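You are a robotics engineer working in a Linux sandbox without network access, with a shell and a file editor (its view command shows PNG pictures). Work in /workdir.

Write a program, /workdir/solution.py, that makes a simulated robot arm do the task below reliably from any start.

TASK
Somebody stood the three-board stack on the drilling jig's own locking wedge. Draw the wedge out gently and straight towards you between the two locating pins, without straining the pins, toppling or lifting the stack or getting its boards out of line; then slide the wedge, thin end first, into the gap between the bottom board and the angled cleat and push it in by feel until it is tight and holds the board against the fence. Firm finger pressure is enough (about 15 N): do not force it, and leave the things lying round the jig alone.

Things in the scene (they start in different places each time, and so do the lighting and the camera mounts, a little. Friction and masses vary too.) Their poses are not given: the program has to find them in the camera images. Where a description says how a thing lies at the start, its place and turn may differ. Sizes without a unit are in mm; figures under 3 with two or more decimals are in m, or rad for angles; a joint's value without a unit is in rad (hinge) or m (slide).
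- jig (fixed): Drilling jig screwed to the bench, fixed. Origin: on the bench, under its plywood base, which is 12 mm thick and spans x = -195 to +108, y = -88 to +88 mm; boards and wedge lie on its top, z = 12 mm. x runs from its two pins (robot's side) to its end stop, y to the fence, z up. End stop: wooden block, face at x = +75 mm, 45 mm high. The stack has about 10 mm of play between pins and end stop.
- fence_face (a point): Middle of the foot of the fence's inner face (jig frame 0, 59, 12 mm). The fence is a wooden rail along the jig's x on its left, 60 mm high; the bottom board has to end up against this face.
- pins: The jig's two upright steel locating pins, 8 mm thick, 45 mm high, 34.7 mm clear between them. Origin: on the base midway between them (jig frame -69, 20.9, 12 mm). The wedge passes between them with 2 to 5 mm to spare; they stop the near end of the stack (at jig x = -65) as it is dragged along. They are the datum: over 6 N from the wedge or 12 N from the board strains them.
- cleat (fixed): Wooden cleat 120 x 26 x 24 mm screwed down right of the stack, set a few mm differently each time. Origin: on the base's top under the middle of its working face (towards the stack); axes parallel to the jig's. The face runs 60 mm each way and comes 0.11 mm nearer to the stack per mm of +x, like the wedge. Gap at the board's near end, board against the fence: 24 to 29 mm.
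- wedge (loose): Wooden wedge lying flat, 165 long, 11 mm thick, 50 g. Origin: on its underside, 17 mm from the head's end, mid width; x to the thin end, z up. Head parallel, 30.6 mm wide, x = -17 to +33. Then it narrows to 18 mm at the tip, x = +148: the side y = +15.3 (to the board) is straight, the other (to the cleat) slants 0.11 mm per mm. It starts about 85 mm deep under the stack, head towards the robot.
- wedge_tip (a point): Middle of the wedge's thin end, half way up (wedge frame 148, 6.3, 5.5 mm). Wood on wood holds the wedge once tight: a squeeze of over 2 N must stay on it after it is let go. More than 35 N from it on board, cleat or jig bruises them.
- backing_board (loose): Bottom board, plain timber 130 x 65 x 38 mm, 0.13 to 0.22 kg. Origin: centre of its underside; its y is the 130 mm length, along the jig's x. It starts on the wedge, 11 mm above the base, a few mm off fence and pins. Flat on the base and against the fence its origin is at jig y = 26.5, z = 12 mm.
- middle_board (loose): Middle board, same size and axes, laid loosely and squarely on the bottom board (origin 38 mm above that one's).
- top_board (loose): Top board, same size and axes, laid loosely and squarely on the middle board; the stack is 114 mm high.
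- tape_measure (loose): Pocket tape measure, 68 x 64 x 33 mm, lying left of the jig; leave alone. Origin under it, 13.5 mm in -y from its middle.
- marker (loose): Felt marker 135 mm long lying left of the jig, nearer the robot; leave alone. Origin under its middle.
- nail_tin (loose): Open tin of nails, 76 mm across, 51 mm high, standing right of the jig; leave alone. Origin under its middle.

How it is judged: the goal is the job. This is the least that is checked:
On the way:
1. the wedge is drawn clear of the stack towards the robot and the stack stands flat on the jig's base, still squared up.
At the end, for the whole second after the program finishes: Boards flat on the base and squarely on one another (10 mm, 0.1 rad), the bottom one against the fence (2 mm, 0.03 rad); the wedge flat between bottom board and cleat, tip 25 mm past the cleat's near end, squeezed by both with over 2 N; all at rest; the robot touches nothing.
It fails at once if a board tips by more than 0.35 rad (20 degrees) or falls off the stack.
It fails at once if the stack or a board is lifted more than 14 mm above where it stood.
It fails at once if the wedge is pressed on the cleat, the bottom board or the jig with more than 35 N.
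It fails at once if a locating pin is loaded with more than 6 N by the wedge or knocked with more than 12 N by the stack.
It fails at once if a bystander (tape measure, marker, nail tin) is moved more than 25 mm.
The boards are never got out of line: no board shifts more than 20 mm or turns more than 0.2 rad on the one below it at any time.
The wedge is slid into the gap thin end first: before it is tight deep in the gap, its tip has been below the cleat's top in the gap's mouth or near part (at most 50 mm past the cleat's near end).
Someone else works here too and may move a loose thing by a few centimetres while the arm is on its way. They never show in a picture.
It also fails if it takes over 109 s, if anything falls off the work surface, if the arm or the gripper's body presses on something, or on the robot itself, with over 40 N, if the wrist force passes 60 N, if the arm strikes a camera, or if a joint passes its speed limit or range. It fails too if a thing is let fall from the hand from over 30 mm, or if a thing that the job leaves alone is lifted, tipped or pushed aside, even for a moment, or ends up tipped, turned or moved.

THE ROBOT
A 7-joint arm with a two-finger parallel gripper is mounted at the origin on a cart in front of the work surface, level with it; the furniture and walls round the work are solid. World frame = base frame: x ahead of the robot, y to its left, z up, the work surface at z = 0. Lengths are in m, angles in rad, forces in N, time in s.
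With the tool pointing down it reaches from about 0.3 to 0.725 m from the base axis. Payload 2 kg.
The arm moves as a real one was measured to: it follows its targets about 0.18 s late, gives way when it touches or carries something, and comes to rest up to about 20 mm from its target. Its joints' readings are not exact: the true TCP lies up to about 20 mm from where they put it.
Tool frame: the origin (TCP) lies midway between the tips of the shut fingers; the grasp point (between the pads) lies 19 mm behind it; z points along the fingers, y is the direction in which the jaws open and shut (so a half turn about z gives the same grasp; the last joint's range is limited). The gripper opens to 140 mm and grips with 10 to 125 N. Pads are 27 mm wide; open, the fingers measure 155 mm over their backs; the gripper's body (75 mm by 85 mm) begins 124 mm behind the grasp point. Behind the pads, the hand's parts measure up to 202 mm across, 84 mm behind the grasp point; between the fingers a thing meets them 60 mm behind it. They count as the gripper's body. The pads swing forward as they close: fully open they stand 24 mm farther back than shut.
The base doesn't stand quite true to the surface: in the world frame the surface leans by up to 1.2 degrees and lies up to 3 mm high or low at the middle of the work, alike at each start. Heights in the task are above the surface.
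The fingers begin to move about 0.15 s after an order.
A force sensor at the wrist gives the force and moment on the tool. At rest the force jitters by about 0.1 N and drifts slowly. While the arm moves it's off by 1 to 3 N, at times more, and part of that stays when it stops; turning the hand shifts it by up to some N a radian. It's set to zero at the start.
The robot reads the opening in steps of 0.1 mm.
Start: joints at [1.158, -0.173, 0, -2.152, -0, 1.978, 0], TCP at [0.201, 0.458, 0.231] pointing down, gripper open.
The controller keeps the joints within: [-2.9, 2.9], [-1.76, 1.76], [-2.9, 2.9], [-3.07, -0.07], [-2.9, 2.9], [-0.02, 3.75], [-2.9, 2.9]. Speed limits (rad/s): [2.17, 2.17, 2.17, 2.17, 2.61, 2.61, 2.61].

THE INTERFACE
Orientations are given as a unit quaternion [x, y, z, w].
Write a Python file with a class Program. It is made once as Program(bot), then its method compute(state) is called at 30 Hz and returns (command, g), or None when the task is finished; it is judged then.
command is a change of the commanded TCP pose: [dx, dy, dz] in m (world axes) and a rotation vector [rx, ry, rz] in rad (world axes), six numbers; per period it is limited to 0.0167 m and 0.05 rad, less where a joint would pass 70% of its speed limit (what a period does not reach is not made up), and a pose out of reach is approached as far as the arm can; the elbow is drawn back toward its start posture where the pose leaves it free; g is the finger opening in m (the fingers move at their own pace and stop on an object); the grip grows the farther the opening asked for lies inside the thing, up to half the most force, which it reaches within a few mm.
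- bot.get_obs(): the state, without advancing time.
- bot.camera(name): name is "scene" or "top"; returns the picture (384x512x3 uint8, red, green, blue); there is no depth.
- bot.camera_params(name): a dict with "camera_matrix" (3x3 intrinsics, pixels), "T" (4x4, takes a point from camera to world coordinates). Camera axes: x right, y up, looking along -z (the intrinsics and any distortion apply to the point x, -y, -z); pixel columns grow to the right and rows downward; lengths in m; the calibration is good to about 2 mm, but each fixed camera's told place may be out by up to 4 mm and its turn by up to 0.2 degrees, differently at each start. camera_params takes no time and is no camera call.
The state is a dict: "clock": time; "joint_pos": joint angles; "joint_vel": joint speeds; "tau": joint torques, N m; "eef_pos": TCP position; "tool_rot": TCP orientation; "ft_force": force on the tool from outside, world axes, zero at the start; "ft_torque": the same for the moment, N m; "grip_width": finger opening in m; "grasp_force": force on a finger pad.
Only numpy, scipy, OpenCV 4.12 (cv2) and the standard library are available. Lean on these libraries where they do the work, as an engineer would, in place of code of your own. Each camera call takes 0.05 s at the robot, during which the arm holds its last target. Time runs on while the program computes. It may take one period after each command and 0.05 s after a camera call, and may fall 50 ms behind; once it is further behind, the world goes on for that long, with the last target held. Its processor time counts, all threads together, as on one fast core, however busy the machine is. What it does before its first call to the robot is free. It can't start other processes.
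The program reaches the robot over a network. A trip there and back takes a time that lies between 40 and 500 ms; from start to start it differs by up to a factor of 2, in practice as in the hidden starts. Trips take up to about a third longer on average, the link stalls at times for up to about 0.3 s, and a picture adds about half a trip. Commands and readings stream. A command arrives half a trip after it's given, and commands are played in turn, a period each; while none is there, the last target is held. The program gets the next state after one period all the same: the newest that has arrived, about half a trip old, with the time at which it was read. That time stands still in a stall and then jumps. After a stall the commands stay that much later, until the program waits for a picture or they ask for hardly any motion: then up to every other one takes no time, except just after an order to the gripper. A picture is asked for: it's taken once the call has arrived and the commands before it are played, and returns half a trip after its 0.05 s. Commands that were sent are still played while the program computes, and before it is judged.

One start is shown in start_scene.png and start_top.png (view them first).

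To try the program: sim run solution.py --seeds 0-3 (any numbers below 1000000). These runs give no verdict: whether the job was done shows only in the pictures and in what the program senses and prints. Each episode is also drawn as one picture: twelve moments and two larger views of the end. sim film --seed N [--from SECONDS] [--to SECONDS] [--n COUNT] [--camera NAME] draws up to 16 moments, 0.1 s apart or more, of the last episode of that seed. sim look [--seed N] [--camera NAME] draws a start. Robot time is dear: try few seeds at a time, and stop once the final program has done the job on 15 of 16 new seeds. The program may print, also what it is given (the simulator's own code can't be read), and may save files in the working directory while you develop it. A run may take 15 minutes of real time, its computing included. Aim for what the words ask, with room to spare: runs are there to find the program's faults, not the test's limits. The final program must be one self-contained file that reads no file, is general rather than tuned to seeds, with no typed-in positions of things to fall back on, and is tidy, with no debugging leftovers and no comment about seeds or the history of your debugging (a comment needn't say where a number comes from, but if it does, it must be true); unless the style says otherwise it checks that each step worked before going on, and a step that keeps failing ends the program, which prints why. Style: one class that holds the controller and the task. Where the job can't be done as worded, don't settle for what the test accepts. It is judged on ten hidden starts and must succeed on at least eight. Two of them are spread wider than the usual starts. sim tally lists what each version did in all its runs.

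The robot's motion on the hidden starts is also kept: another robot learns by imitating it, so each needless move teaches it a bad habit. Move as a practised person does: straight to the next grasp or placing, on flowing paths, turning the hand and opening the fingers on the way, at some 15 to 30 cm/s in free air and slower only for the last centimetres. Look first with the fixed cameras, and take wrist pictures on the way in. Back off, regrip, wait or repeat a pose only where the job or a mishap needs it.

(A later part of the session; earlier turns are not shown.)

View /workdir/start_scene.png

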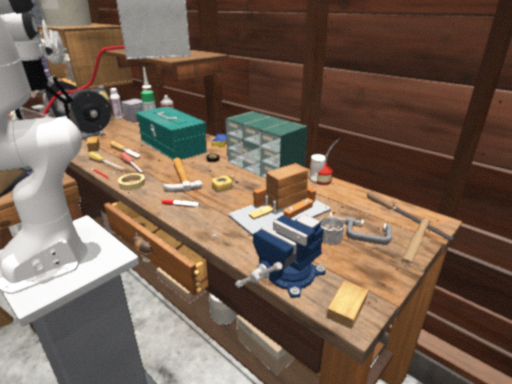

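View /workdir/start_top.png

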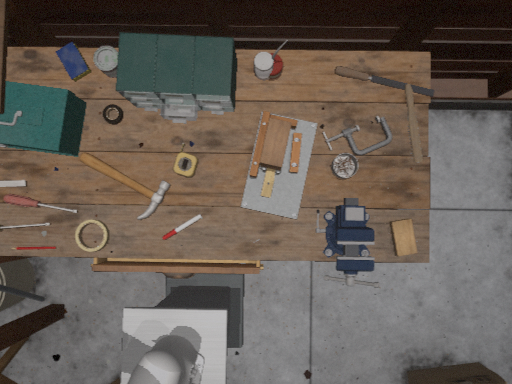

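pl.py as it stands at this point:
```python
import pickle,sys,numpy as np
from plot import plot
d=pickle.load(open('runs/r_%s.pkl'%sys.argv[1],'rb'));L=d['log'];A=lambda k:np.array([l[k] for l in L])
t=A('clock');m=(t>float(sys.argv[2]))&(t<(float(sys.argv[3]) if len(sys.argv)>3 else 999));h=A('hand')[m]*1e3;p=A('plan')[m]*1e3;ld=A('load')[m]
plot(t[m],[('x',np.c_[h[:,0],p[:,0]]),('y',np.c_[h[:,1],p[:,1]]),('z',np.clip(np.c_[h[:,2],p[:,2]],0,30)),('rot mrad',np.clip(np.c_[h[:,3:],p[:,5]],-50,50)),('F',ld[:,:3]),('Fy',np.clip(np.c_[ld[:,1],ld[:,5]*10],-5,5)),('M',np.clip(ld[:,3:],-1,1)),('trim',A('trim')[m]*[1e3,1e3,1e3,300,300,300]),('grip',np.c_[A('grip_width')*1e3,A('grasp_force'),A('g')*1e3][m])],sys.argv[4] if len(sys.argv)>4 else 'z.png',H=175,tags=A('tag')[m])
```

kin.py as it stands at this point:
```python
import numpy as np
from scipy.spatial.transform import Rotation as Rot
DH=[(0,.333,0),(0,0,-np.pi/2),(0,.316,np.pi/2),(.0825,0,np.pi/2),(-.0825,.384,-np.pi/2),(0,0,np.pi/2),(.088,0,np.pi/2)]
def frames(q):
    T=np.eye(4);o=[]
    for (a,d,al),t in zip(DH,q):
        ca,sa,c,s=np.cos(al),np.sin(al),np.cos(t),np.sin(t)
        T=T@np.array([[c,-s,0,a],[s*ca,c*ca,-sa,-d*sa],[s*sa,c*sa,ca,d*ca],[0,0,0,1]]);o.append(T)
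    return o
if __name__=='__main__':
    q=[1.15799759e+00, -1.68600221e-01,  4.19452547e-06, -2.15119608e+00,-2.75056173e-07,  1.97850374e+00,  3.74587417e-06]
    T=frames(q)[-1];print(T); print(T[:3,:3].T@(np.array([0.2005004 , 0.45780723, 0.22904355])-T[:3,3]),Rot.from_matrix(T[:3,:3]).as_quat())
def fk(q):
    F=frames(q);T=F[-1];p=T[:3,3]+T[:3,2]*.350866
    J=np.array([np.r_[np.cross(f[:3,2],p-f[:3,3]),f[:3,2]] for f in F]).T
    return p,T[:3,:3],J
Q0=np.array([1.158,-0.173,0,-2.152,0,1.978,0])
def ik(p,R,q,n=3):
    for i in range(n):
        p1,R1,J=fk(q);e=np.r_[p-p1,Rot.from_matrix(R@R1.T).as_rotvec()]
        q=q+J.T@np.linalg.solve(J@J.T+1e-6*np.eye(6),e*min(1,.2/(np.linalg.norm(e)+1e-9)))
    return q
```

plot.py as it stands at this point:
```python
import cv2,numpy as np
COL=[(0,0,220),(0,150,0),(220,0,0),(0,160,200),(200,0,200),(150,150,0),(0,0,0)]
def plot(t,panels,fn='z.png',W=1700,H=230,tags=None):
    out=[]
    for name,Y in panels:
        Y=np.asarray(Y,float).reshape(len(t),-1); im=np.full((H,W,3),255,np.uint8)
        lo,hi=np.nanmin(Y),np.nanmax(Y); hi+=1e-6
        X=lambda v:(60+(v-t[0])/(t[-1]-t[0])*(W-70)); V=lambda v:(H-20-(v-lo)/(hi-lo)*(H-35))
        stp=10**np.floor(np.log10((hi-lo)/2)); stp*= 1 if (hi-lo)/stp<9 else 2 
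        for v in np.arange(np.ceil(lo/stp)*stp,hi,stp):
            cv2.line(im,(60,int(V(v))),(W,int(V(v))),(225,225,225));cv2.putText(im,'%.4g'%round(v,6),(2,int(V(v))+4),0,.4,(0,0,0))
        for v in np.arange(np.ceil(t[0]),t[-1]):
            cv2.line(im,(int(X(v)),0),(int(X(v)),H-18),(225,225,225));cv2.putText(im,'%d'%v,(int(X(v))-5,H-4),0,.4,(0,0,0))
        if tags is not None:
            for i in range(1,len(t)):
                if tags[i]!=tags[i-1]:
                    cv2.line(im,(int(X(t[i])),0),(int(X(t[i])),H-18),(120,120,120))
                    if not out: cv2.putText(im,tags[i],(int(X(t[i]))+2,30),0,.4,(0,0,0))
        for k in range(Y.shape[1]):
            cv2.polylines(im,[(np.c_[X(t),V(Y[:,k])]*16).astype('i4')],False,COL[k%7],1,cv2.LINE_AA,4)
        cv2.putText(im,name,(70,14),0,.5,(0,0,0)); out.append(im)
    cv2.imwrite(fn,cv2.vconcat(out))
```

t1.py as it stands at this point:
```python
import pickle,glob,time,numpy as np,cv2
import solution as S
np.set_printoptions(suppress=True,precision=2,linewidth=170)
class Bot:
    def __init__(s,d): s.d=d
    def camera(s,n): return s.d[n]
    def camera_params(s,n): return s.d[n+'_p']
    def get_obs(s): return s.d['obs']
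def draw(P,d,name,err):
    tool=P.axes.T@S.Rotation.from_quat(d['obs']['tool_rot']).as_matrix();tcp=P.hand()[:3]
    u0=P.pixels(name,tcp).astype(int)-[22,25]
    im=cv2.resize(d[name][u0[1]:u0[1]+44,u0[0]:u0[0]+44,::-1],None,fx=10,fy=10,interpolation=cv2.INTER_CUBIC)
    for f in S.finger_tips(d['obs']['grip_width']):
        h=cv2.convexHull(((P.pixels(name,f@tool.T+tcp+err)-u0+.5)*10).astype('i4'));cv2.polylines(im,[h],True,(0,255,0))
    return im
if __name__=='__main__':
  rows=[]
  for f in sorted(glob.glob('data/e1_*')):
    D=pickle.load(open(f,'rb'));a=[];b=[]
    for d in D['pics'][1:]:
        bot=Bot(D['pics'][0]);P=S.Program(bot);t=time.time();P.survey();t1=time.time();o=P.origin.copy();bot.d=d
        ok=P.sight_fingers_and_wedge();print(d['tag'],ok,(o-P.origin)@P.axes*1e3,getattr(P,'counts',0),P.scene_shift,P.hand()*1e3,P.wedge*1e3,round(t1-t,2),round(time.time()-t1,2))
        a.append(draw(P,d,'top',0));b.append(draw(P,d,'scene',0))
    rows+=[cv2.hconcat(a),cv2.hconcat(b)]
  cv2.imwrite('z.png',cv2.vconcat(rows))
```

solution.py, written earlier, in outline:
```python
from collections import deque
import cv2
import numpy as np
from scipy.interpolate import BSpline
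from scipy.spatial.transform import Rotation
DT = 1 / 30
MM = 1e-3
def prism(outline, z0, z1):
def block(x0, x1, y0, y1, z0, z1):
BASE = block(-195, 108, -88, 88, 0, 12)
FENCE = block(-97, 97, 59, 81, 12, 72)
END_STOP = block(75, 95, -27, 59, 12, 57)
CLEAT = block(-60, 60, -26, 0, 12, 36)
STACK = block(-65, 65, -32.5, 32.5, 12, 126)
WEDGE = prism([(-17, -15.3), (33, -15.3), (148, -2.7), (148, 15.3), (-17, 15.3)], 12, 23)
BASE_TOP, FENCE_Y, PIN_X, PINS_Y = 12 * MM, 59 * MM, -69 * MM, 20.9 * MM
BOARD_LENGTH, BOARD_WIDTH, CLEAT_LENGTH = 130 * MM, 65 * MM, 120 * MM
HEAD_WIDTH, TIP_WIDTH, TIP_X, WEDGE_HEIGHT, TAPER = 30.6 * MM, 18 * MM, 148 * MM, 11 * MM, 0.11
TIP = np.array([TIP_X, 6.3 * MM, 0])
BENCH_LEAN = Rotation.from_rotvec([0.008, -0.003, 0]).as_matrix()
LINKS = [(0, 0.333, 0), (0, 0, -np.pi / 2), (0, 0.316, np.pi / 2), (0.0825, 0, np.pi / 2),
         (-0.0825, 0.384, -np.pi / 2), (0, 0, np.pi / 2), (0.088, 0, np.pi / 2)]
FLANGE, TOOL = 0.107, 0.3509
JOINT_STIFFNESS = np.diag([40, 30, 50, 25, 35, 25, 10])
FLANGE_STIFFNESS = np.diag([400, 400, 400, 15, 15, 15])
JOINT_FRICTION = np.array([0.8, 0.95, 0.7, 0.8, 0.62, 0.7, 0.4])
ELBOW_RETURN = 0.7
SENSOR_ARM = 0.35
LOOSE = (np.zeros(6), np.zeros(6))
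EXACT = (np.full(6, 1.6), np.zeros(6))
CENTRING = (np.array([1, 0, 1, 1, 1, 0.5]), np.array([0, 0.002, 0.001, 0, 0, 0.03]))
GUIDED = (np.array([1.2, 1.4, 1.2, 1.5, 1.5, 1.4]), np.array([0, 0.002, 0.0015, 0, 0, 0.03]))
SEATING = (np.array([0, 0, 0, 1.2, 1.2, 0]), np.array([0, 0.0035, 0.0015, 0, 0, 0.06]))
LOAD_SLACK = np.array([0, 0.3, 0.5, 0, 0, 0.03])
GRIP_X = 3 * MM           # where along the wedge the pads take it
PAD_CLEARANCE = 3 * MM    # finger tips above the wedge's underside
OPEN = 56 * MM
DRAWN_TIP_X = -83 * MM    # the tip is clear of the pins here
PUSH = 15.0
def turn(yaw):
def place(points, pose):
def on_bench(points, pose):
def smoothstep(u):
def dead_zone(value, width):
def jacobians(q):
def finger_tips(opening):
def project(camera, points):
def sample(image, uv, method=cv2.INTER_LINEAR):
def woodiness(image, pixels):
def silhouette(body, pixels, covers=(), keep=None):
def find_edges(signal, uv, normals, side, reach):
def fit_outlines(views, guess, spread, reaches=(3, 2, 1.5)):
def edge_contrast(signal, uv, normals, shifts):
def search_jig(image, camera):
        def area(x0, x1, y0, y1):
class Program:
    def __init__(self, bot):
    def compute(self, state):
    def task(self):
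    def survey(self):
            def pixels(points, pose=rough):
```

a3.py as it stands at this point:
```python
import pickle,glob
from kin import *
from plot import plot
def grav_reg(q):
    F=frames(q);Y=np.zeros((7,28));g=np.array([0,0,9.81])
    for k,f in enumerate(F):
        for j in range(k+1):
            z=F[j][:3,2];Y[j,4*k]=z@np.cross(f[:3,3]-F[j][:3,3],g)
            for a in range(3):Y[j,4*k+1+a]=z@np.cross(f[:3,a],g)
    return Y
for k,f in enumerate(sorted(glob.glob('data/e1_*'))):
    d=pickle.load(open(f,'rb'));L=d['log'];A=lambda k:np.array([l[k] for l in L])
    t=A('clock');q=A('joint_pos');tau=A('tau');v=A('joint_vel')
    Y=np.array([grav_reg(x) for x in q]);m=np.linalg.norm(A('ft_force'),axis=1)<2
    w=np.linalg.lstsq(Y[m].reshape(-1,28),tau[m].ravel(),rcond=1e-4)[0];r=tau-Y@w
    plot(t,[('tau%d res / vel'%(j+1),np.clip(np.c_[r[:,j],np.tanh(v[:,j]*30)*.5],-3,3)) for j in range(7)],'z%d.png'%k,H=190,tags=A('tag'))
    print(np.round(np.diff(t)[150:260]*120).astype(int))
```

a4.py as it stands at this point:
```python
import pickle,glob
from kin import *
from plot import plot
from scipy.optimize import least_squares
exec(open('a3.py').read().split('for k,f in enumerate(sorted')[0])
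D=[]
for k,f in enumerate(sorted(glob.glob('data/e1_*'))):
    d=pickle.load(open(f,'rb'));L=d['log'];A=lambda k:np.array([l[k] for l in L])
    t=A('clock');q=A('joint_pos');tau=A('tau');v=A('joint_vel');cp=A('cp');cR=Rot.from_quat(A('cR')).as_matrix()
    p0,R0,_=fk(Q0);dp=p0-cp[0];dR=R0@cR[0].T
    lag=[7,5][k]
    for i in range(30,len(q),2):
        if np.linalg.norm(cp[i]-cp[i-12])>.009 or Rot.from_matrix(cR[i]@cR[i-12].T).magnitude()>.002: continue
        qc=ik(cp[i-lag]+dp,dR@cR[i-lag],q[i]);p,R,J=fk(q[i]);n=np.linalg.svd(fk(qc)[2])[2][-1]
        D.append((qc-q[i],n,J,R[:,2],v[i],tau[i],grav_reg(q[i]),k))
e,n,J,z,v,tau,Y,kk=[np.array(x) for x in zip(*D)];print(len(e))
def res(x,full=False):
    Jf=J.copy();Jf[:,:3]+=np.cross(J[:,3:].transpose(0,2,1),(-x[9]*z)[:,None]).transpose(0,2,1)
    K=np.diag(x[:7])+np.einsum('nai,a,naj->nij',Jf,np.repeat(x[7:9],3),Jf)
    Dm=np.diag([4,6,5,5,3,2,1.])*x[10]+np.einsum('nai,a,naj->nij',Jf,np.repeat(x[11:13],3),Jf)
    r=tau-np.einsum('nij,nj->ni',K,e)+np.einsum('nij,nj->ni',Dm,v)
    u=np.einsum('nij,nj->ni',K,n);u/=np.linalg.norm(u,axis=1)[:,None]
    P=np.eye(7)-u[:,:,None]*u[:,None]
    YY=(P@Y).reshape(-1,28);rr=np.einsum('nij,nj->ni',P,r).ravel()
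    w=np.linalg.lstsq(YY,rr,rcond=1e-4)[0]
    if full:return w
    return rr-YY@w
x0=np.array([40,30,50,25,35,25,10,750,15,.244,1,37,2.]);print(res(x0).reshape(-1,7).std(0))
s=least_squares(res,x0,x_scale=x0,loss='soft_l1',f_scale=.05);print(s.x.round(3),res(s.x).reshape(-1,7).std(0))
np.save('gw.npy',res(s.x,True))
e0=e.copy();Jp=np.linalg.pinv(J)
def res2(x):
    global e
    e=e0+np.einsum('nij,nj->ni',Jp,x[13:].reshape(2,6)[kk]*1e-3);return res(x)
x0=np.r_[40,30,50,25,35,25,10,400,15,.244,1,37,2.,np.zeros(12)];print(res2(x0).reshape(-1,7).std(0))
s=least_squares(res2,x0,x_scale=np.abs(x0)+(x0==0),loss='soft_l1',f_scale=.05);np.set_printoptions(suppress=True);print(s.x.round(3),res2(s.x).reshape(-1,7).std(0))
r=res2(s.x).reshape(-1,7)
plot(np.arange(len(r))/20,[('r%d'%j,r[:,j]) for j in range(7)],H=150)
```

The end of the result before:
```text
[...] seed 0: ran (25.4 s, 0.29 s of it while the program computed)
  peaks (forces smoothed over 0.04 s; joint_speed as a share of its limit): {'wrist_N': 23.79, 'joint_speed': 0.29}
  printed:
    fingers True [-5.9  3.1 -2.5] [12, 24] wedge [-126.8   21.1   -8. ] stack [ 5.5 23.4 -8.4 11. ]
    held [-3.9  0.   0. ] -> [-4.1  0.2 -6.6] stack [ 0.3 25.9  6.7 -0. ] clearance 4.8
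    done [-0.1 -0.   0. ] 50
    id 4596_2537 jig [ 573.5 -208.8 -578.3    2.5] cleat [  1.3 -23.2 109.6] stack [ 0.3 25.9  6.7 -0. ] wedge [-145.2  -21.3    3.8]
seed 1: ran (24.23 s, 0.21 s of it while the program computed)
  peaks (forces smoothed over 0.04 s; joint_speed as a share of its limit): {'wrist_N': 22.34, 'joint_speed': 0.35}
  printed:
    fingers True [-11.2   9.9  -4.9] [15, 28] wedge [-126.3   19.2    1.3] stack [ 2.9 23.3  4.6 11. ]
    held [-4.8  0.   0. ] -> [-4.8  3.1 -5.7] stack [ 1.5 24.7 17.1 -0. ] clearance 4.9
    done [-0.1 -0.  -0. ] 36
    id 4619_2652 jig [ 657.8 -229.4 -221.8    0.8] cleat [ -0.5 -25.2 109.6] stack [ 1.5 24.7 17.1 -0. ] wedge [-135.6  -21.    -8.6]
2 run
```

```bash
cd /workdir; python pl.py 4596_2537 4 99 z0.png; python pl.py 4619_2652 4 99 z1.png; ls -t pics | head -3
```

View /workdir/z0.png

View /workdir/z1.png

```text
film_12_1.png
film_12_0.png
film_10_1.png
```

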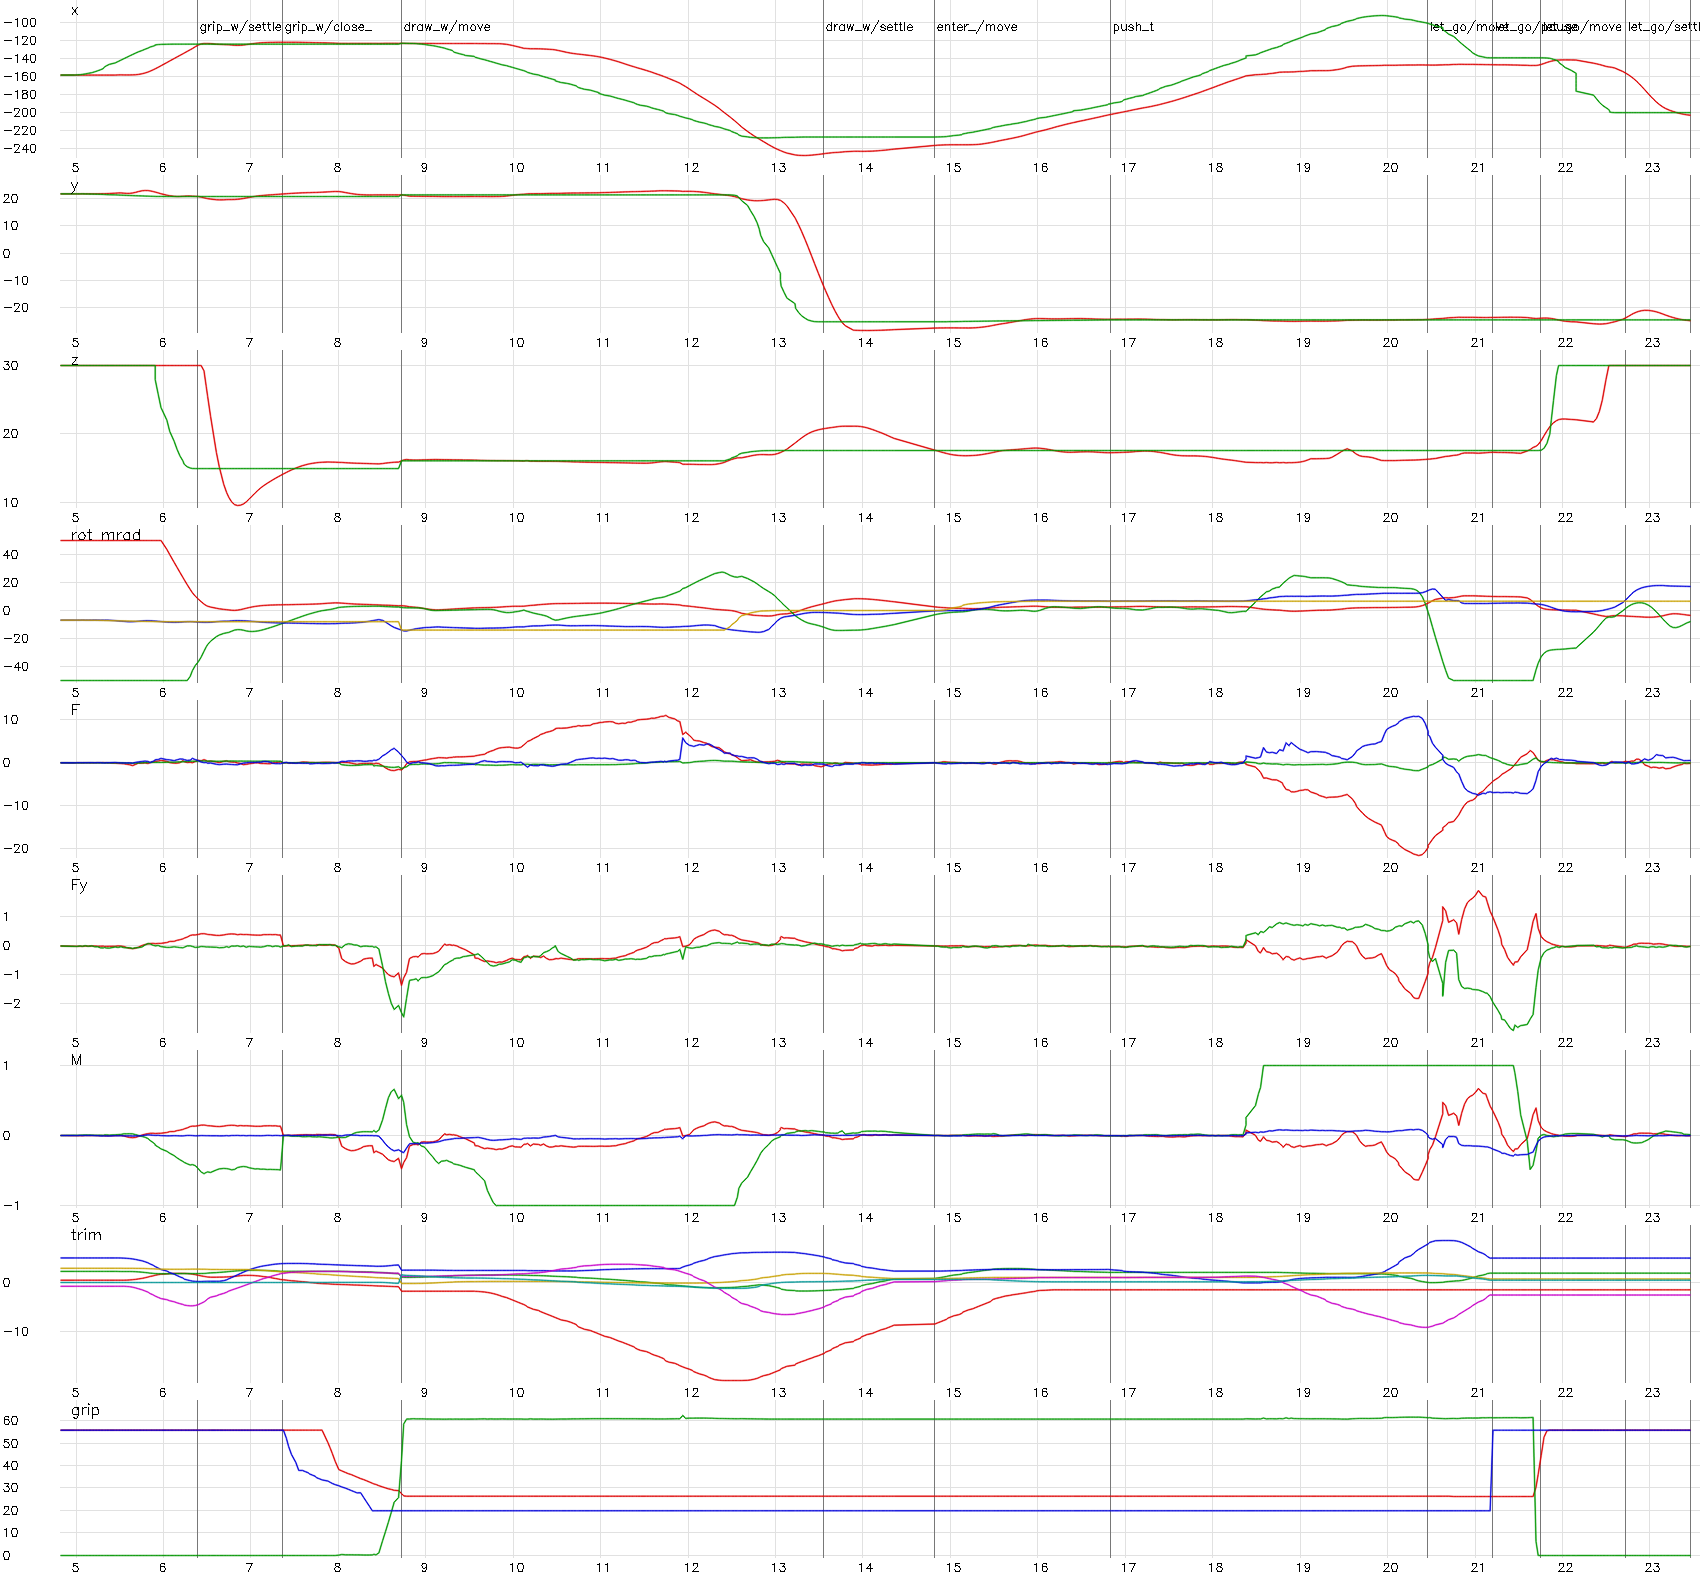

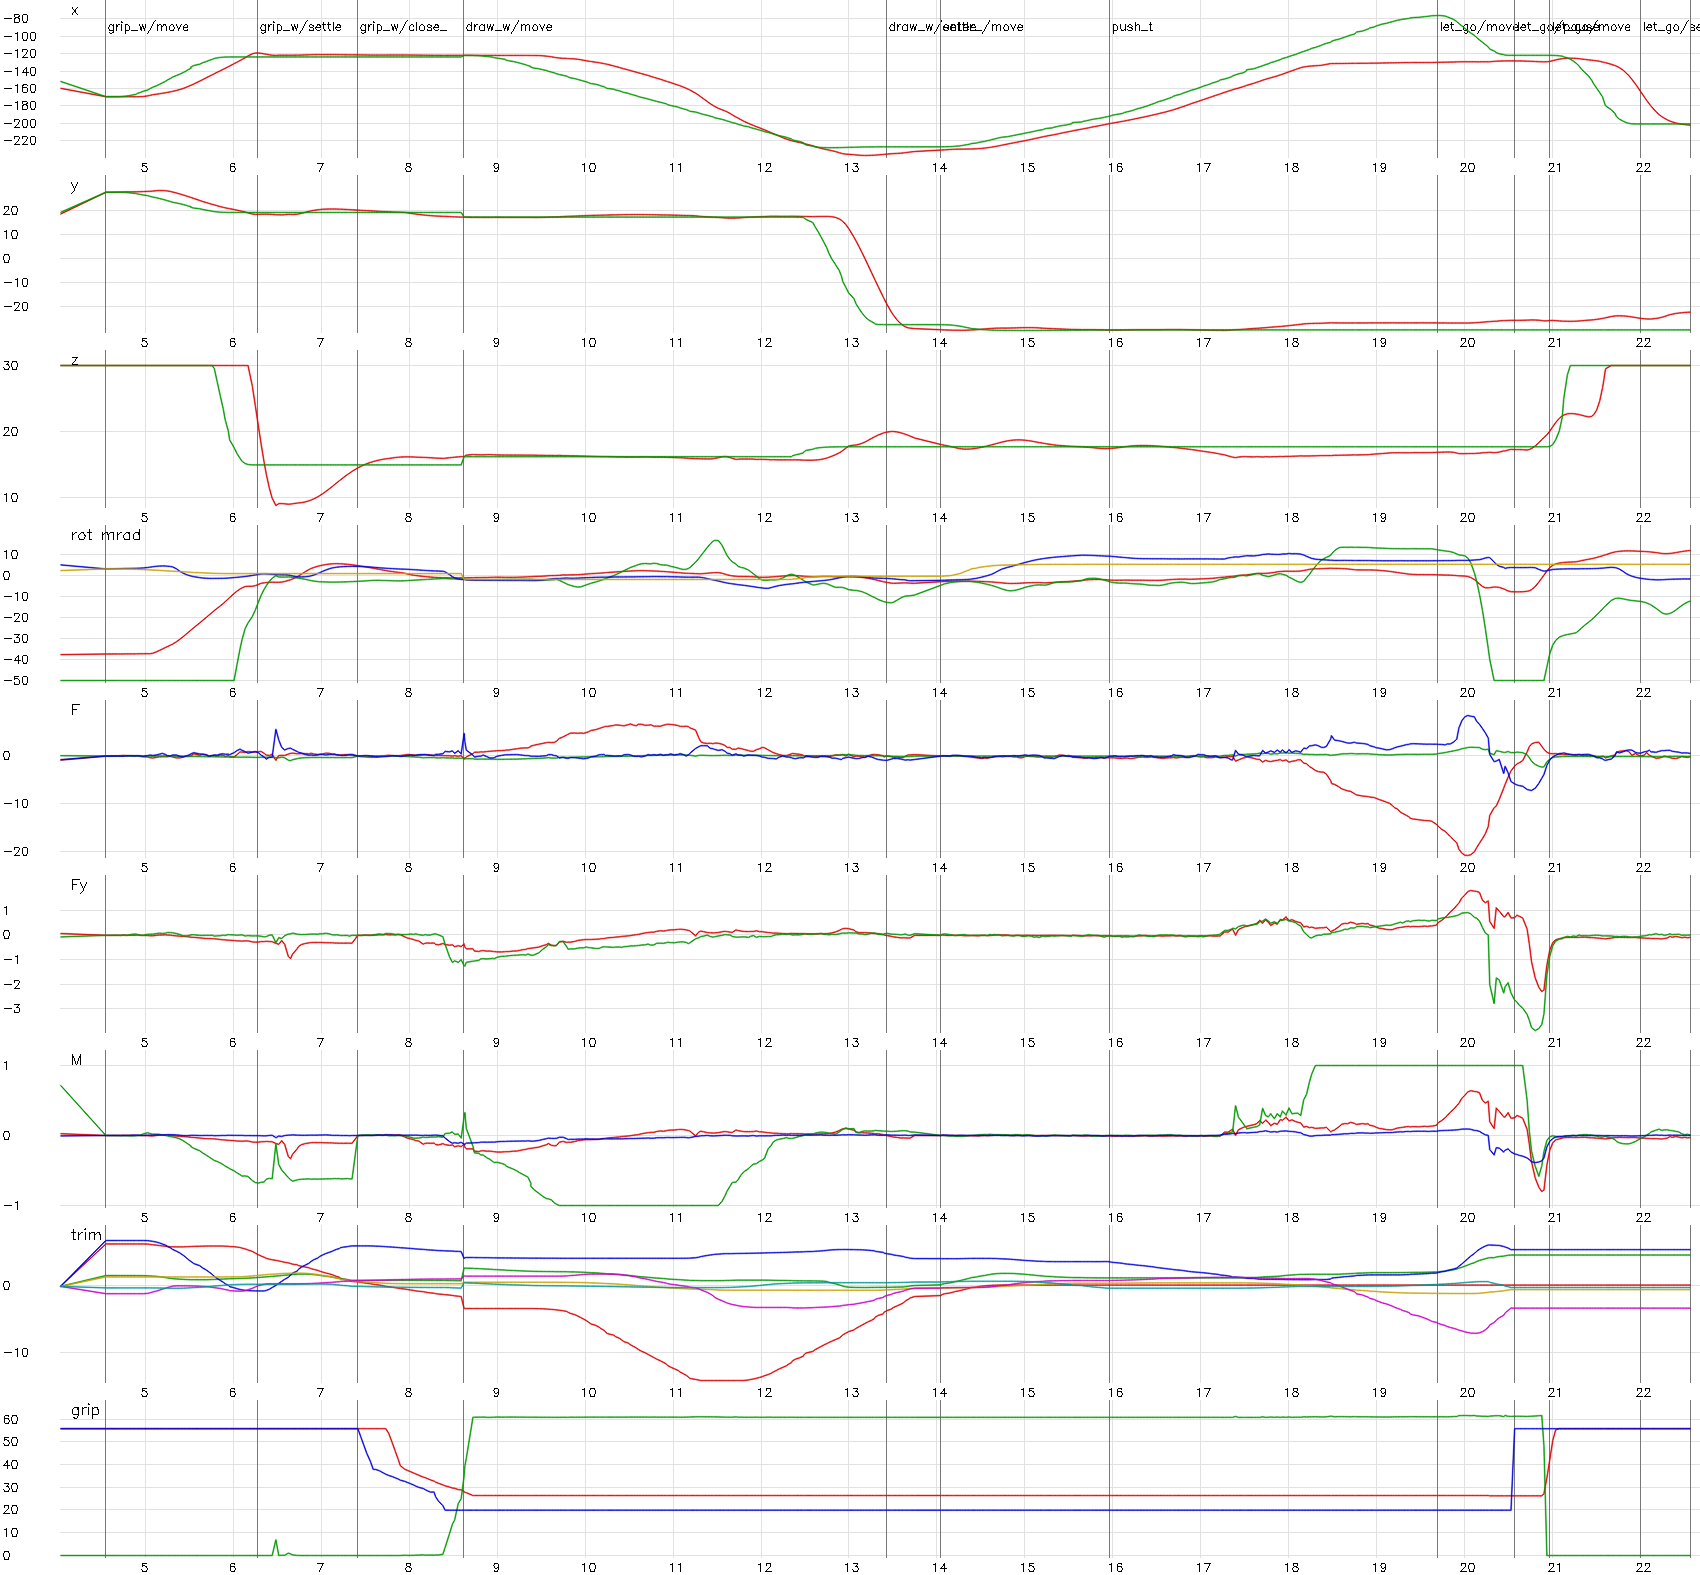

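```bash
cd /workdir; cat > a9.py <<'E'
import pickle,glob,sys
from kin import *
from plot import plot
from scipy.optimize import least_squares
np.set_printoptions(suppress=True,precision=3,linewidth=170)
exec(open('a3.py').read().split('for k,f in enumerate(sorted')[0])
def build(f,lag):
    D=[];d=pickle.load(open(f,'rb'));L=d['log'];A=lambda k:np.array([l[k] for l in L])
    t=A('clock');q=A('joint_pos');tau=A('tau');v=A('joint_vel');cp=A('cp');cR=Rot.from_quat(A('cR')).as_matrix();F=A('ft_force');M=A('ft_torque')
    dp=np.array([0,0,.00177]);dR=Rot.from_rotvec([0,0,0]).as_matrix()
    p0,R0,_=fk(Q0);dR=R0@Rot.from_quat(L[0]['tool_rot']).as_matrix().T
    for i in range(110,len(q)-60,2):
        qc=ik(cp[i-lag]+dp,dR@cR[i-lag],q[i]);p,R,J=fk(q[i]);n=np.linalg.svd(fk(qc)[2])[2][-1]
        D.append((qc-q[i],n,J,R[:,2],v[i],tau[i],grav_reg(q[i]),F[i]))
    return D
def res(x,data,full=False):
    e,n,J,z,v,tau,Y,F=data
    Jf=J.copy();Jf[:,:3]+=np.cross(J[:,3:].transpose(0,2,1),(-x[9]*z)[:,None]).transpose(0,2,1)
    K=np.diag(x[:7])+np.einsum('nai,a,naj->nij',Jf,np.repeat(x[7:9],3),Jf)
    Dm=np.diag(x[12:19])+np.einsum('nai,a,naj->nij',Jf,np.repeat(x[10:12],3),Jf)
    r=tau-np.einsum('nij,nj->ni',K,e)+np.einsum('nij,nj->ni',Dm,v)
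    u=np.einsum('nij,nj->ni',K,n);u/=np.linalg.norm(u,axis=1)[:,None]
    P=np.eye(7)-u[:,:,None]*u[:,None]
    YY=(P@Y).reshape(-1,28);rr=np.einsum('nij,nj->ni',P,r).ravel()
    w=np.linalg.lstsq(YY,rr,rcond=1e-3)[0]
    return rr-YY@w
x0=np.array([40,30,50,25,35,25,10,400,15,.244,37,2.,4,6,5,5,3,2,1]);pack=lambda D:[np.array(x) for x in zip(*D)]
al=[]
for f in glob.glob('runs/r_*'):
    c=[(np.abs(res(x0,pack(build(f,l)))).mean(),l) for l in range(3,11)];print(f,np.round(c,3)[:,0]);al+=build(f,min(c)[1])
data=pack(al);print(res(x0,data).reshape(-1,7).std(0))
s=least_squares(lambda x:np.r_[res(x,data),(x/x0-1)*.5],x0,x_scale=x0,loss='soft_l1',f_scale=.05);print(s.x,res(s.x,data).reshape(-1,7).std(0))
# friction
e,n,J,z,v,tau,Y,F=data;m=np.linalg.norm(F,axis=1)<1.2
for j in range(7):
    k=m&(np.abs(v[:,j])>.015);X=np.c_[np.sign(v[k,j]),np.ones(k.sum())];
    X=np.c_[X,Y[k,j]]
    w=np.linalg.lstsq(X,tau[k,j],rcond=1e-3)[0];print(j,w[0].round(2),k.sum(),(tau[k,j]-X@w).std().round(2))
E
python a9.py
```

View /workdir/pics/film_12_0.png

```text
runs/r_4619_2652.pkl [0.434 0.356 0.279 0.201 0.125 0.07  0.097 0.165]
runs/r_4596_2537.pkl [0.719 0.646 0.572 0.495 0.416 0.334 0.254 0.172]
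[0.205 0.32  0.149 0.371 0.141 0.197 0.064]
[ 41.828  33.364  49.471  23.375  33.931  23.495   9.16  377.295  15.145   0.238  35.985   1.662   5.136   8.653   6.348   5.214   4.31    1.889   1.106] [0.181 0.257 0.138 0.305 0.119 0.184 0.059]
0 0.78 156 0.2
1 0.95 171 0.25
2 0.59 118 0.17
3 0.99 172 0.24
4 0.69 64 0.02
5 0.78 124 0.14
6 0.45 106 0.01
```

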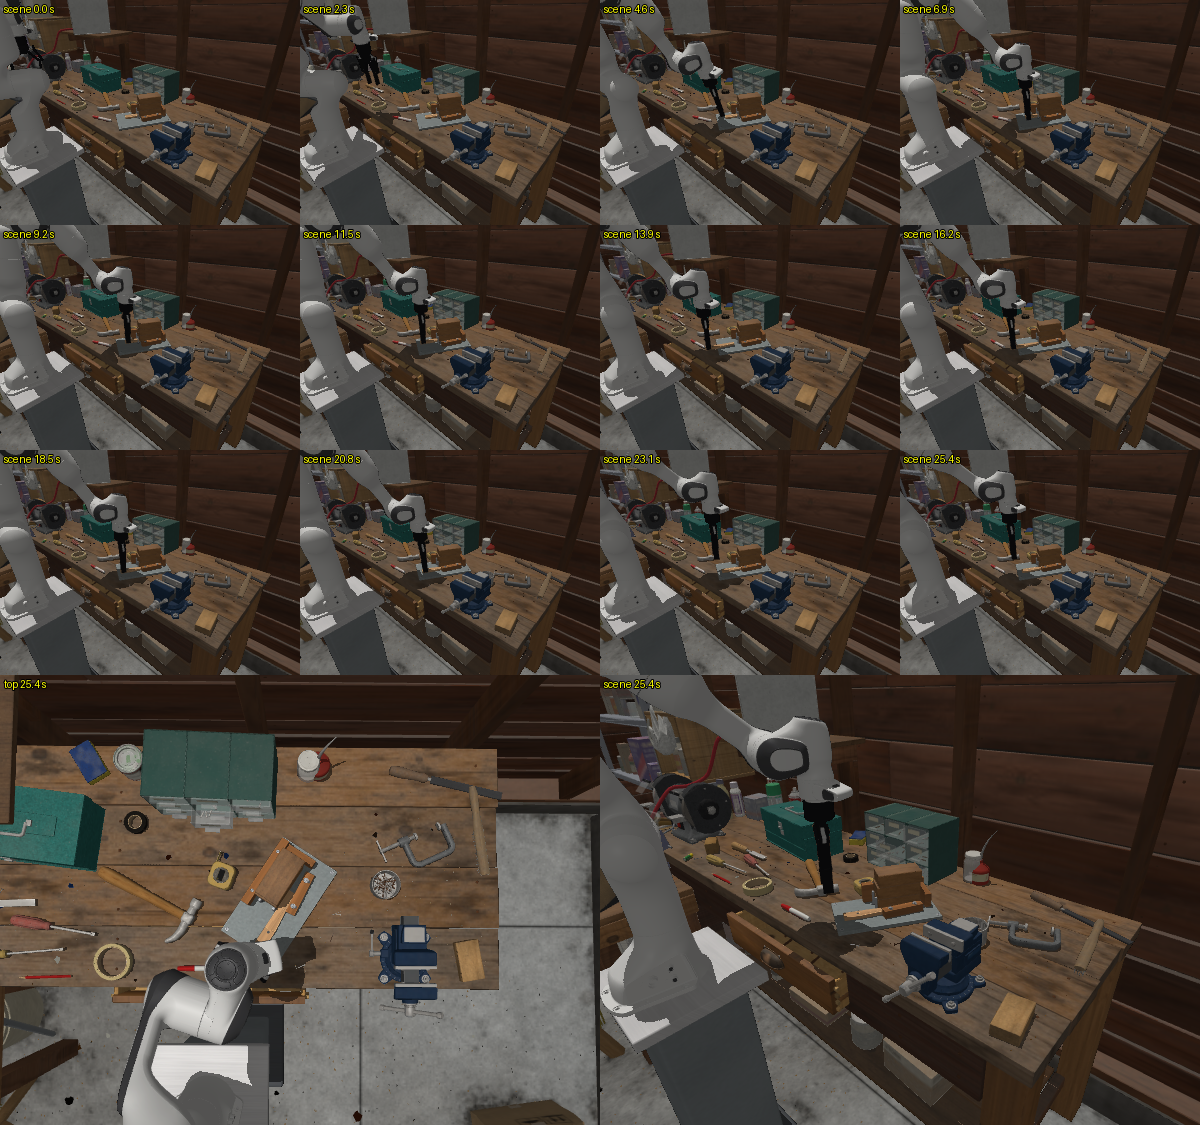

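```bash
cd /workdir; cat > vw.py <<'E'
import pickle,sys,numpy as np,cv2,glob
import solution as S
from t1 import draw
class Bot:
    def __init__(s,d): s.d=d;s.i=0;s.obs=d['pics'][0]['obs']
    def camera(s,n):
        p=s.d['pics'][s.i];assert p['name']==n;s.i+=1;s.obs=p['obs'];return p['img']
    def camera_params(s,n): return s.d['cams'][n]
    def get_obs(s): return s.obs
def crop(P,name,img,pt,bodies,n=44,z=10):
    u0=P.pixels(name,np.array(pt)).astype(int)-n//2
    im=cv2.resize(img[u0[1]:u0[1]+n,u0[0]:u0[0]+n,::-1],None,fx=z,fy=z,interpolation=cv2.INTER_CUBIC)
    for b in bodies: cv2.polylines(im,[cv2.convexHull(((P.pixels(name,b)-u0+.5)*z).astype('i4'))],True,(0,255,0))
    return im
if __name__=='__main__':
  rows=[]
  for i in sys.argv[1:]:
    d=pickle.load(open('runs/r_%s.pkl'%i,'rb'));b=Bot(d);P=S.Program(b);P.survey();P.sight_fingers_and_wedge()
    dd=dict(top=d['pics'][1]['img'],scene=d['pics'][2]['img'],obs=d['pics'][2]['obs'])
    r=[draw(P,dd,'top',0),draw(P,dd,'scene',0)]
    tops=[p for p in d['pics'] if p['name']=='top']
    r.append(crop(P,'top',tops[-2]['img'],[-.07,0,.02],[],88,5))
    r.append(crop(P,'top',tops[-1]['img'],[-.05,0,.02],[S.place(S.WEDGE,d['wedge']),S.place(S.STACK,d['stack']),S.place(S.CLEAT,d['cleat'])],88,5))
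    rows.append(cv2.hconcat(r))
  cv2.imwrite('z.png',cv2.vconcat(rows))
E
python vw.py 4596_2537 4619_2652
```

View /workdir/z.png

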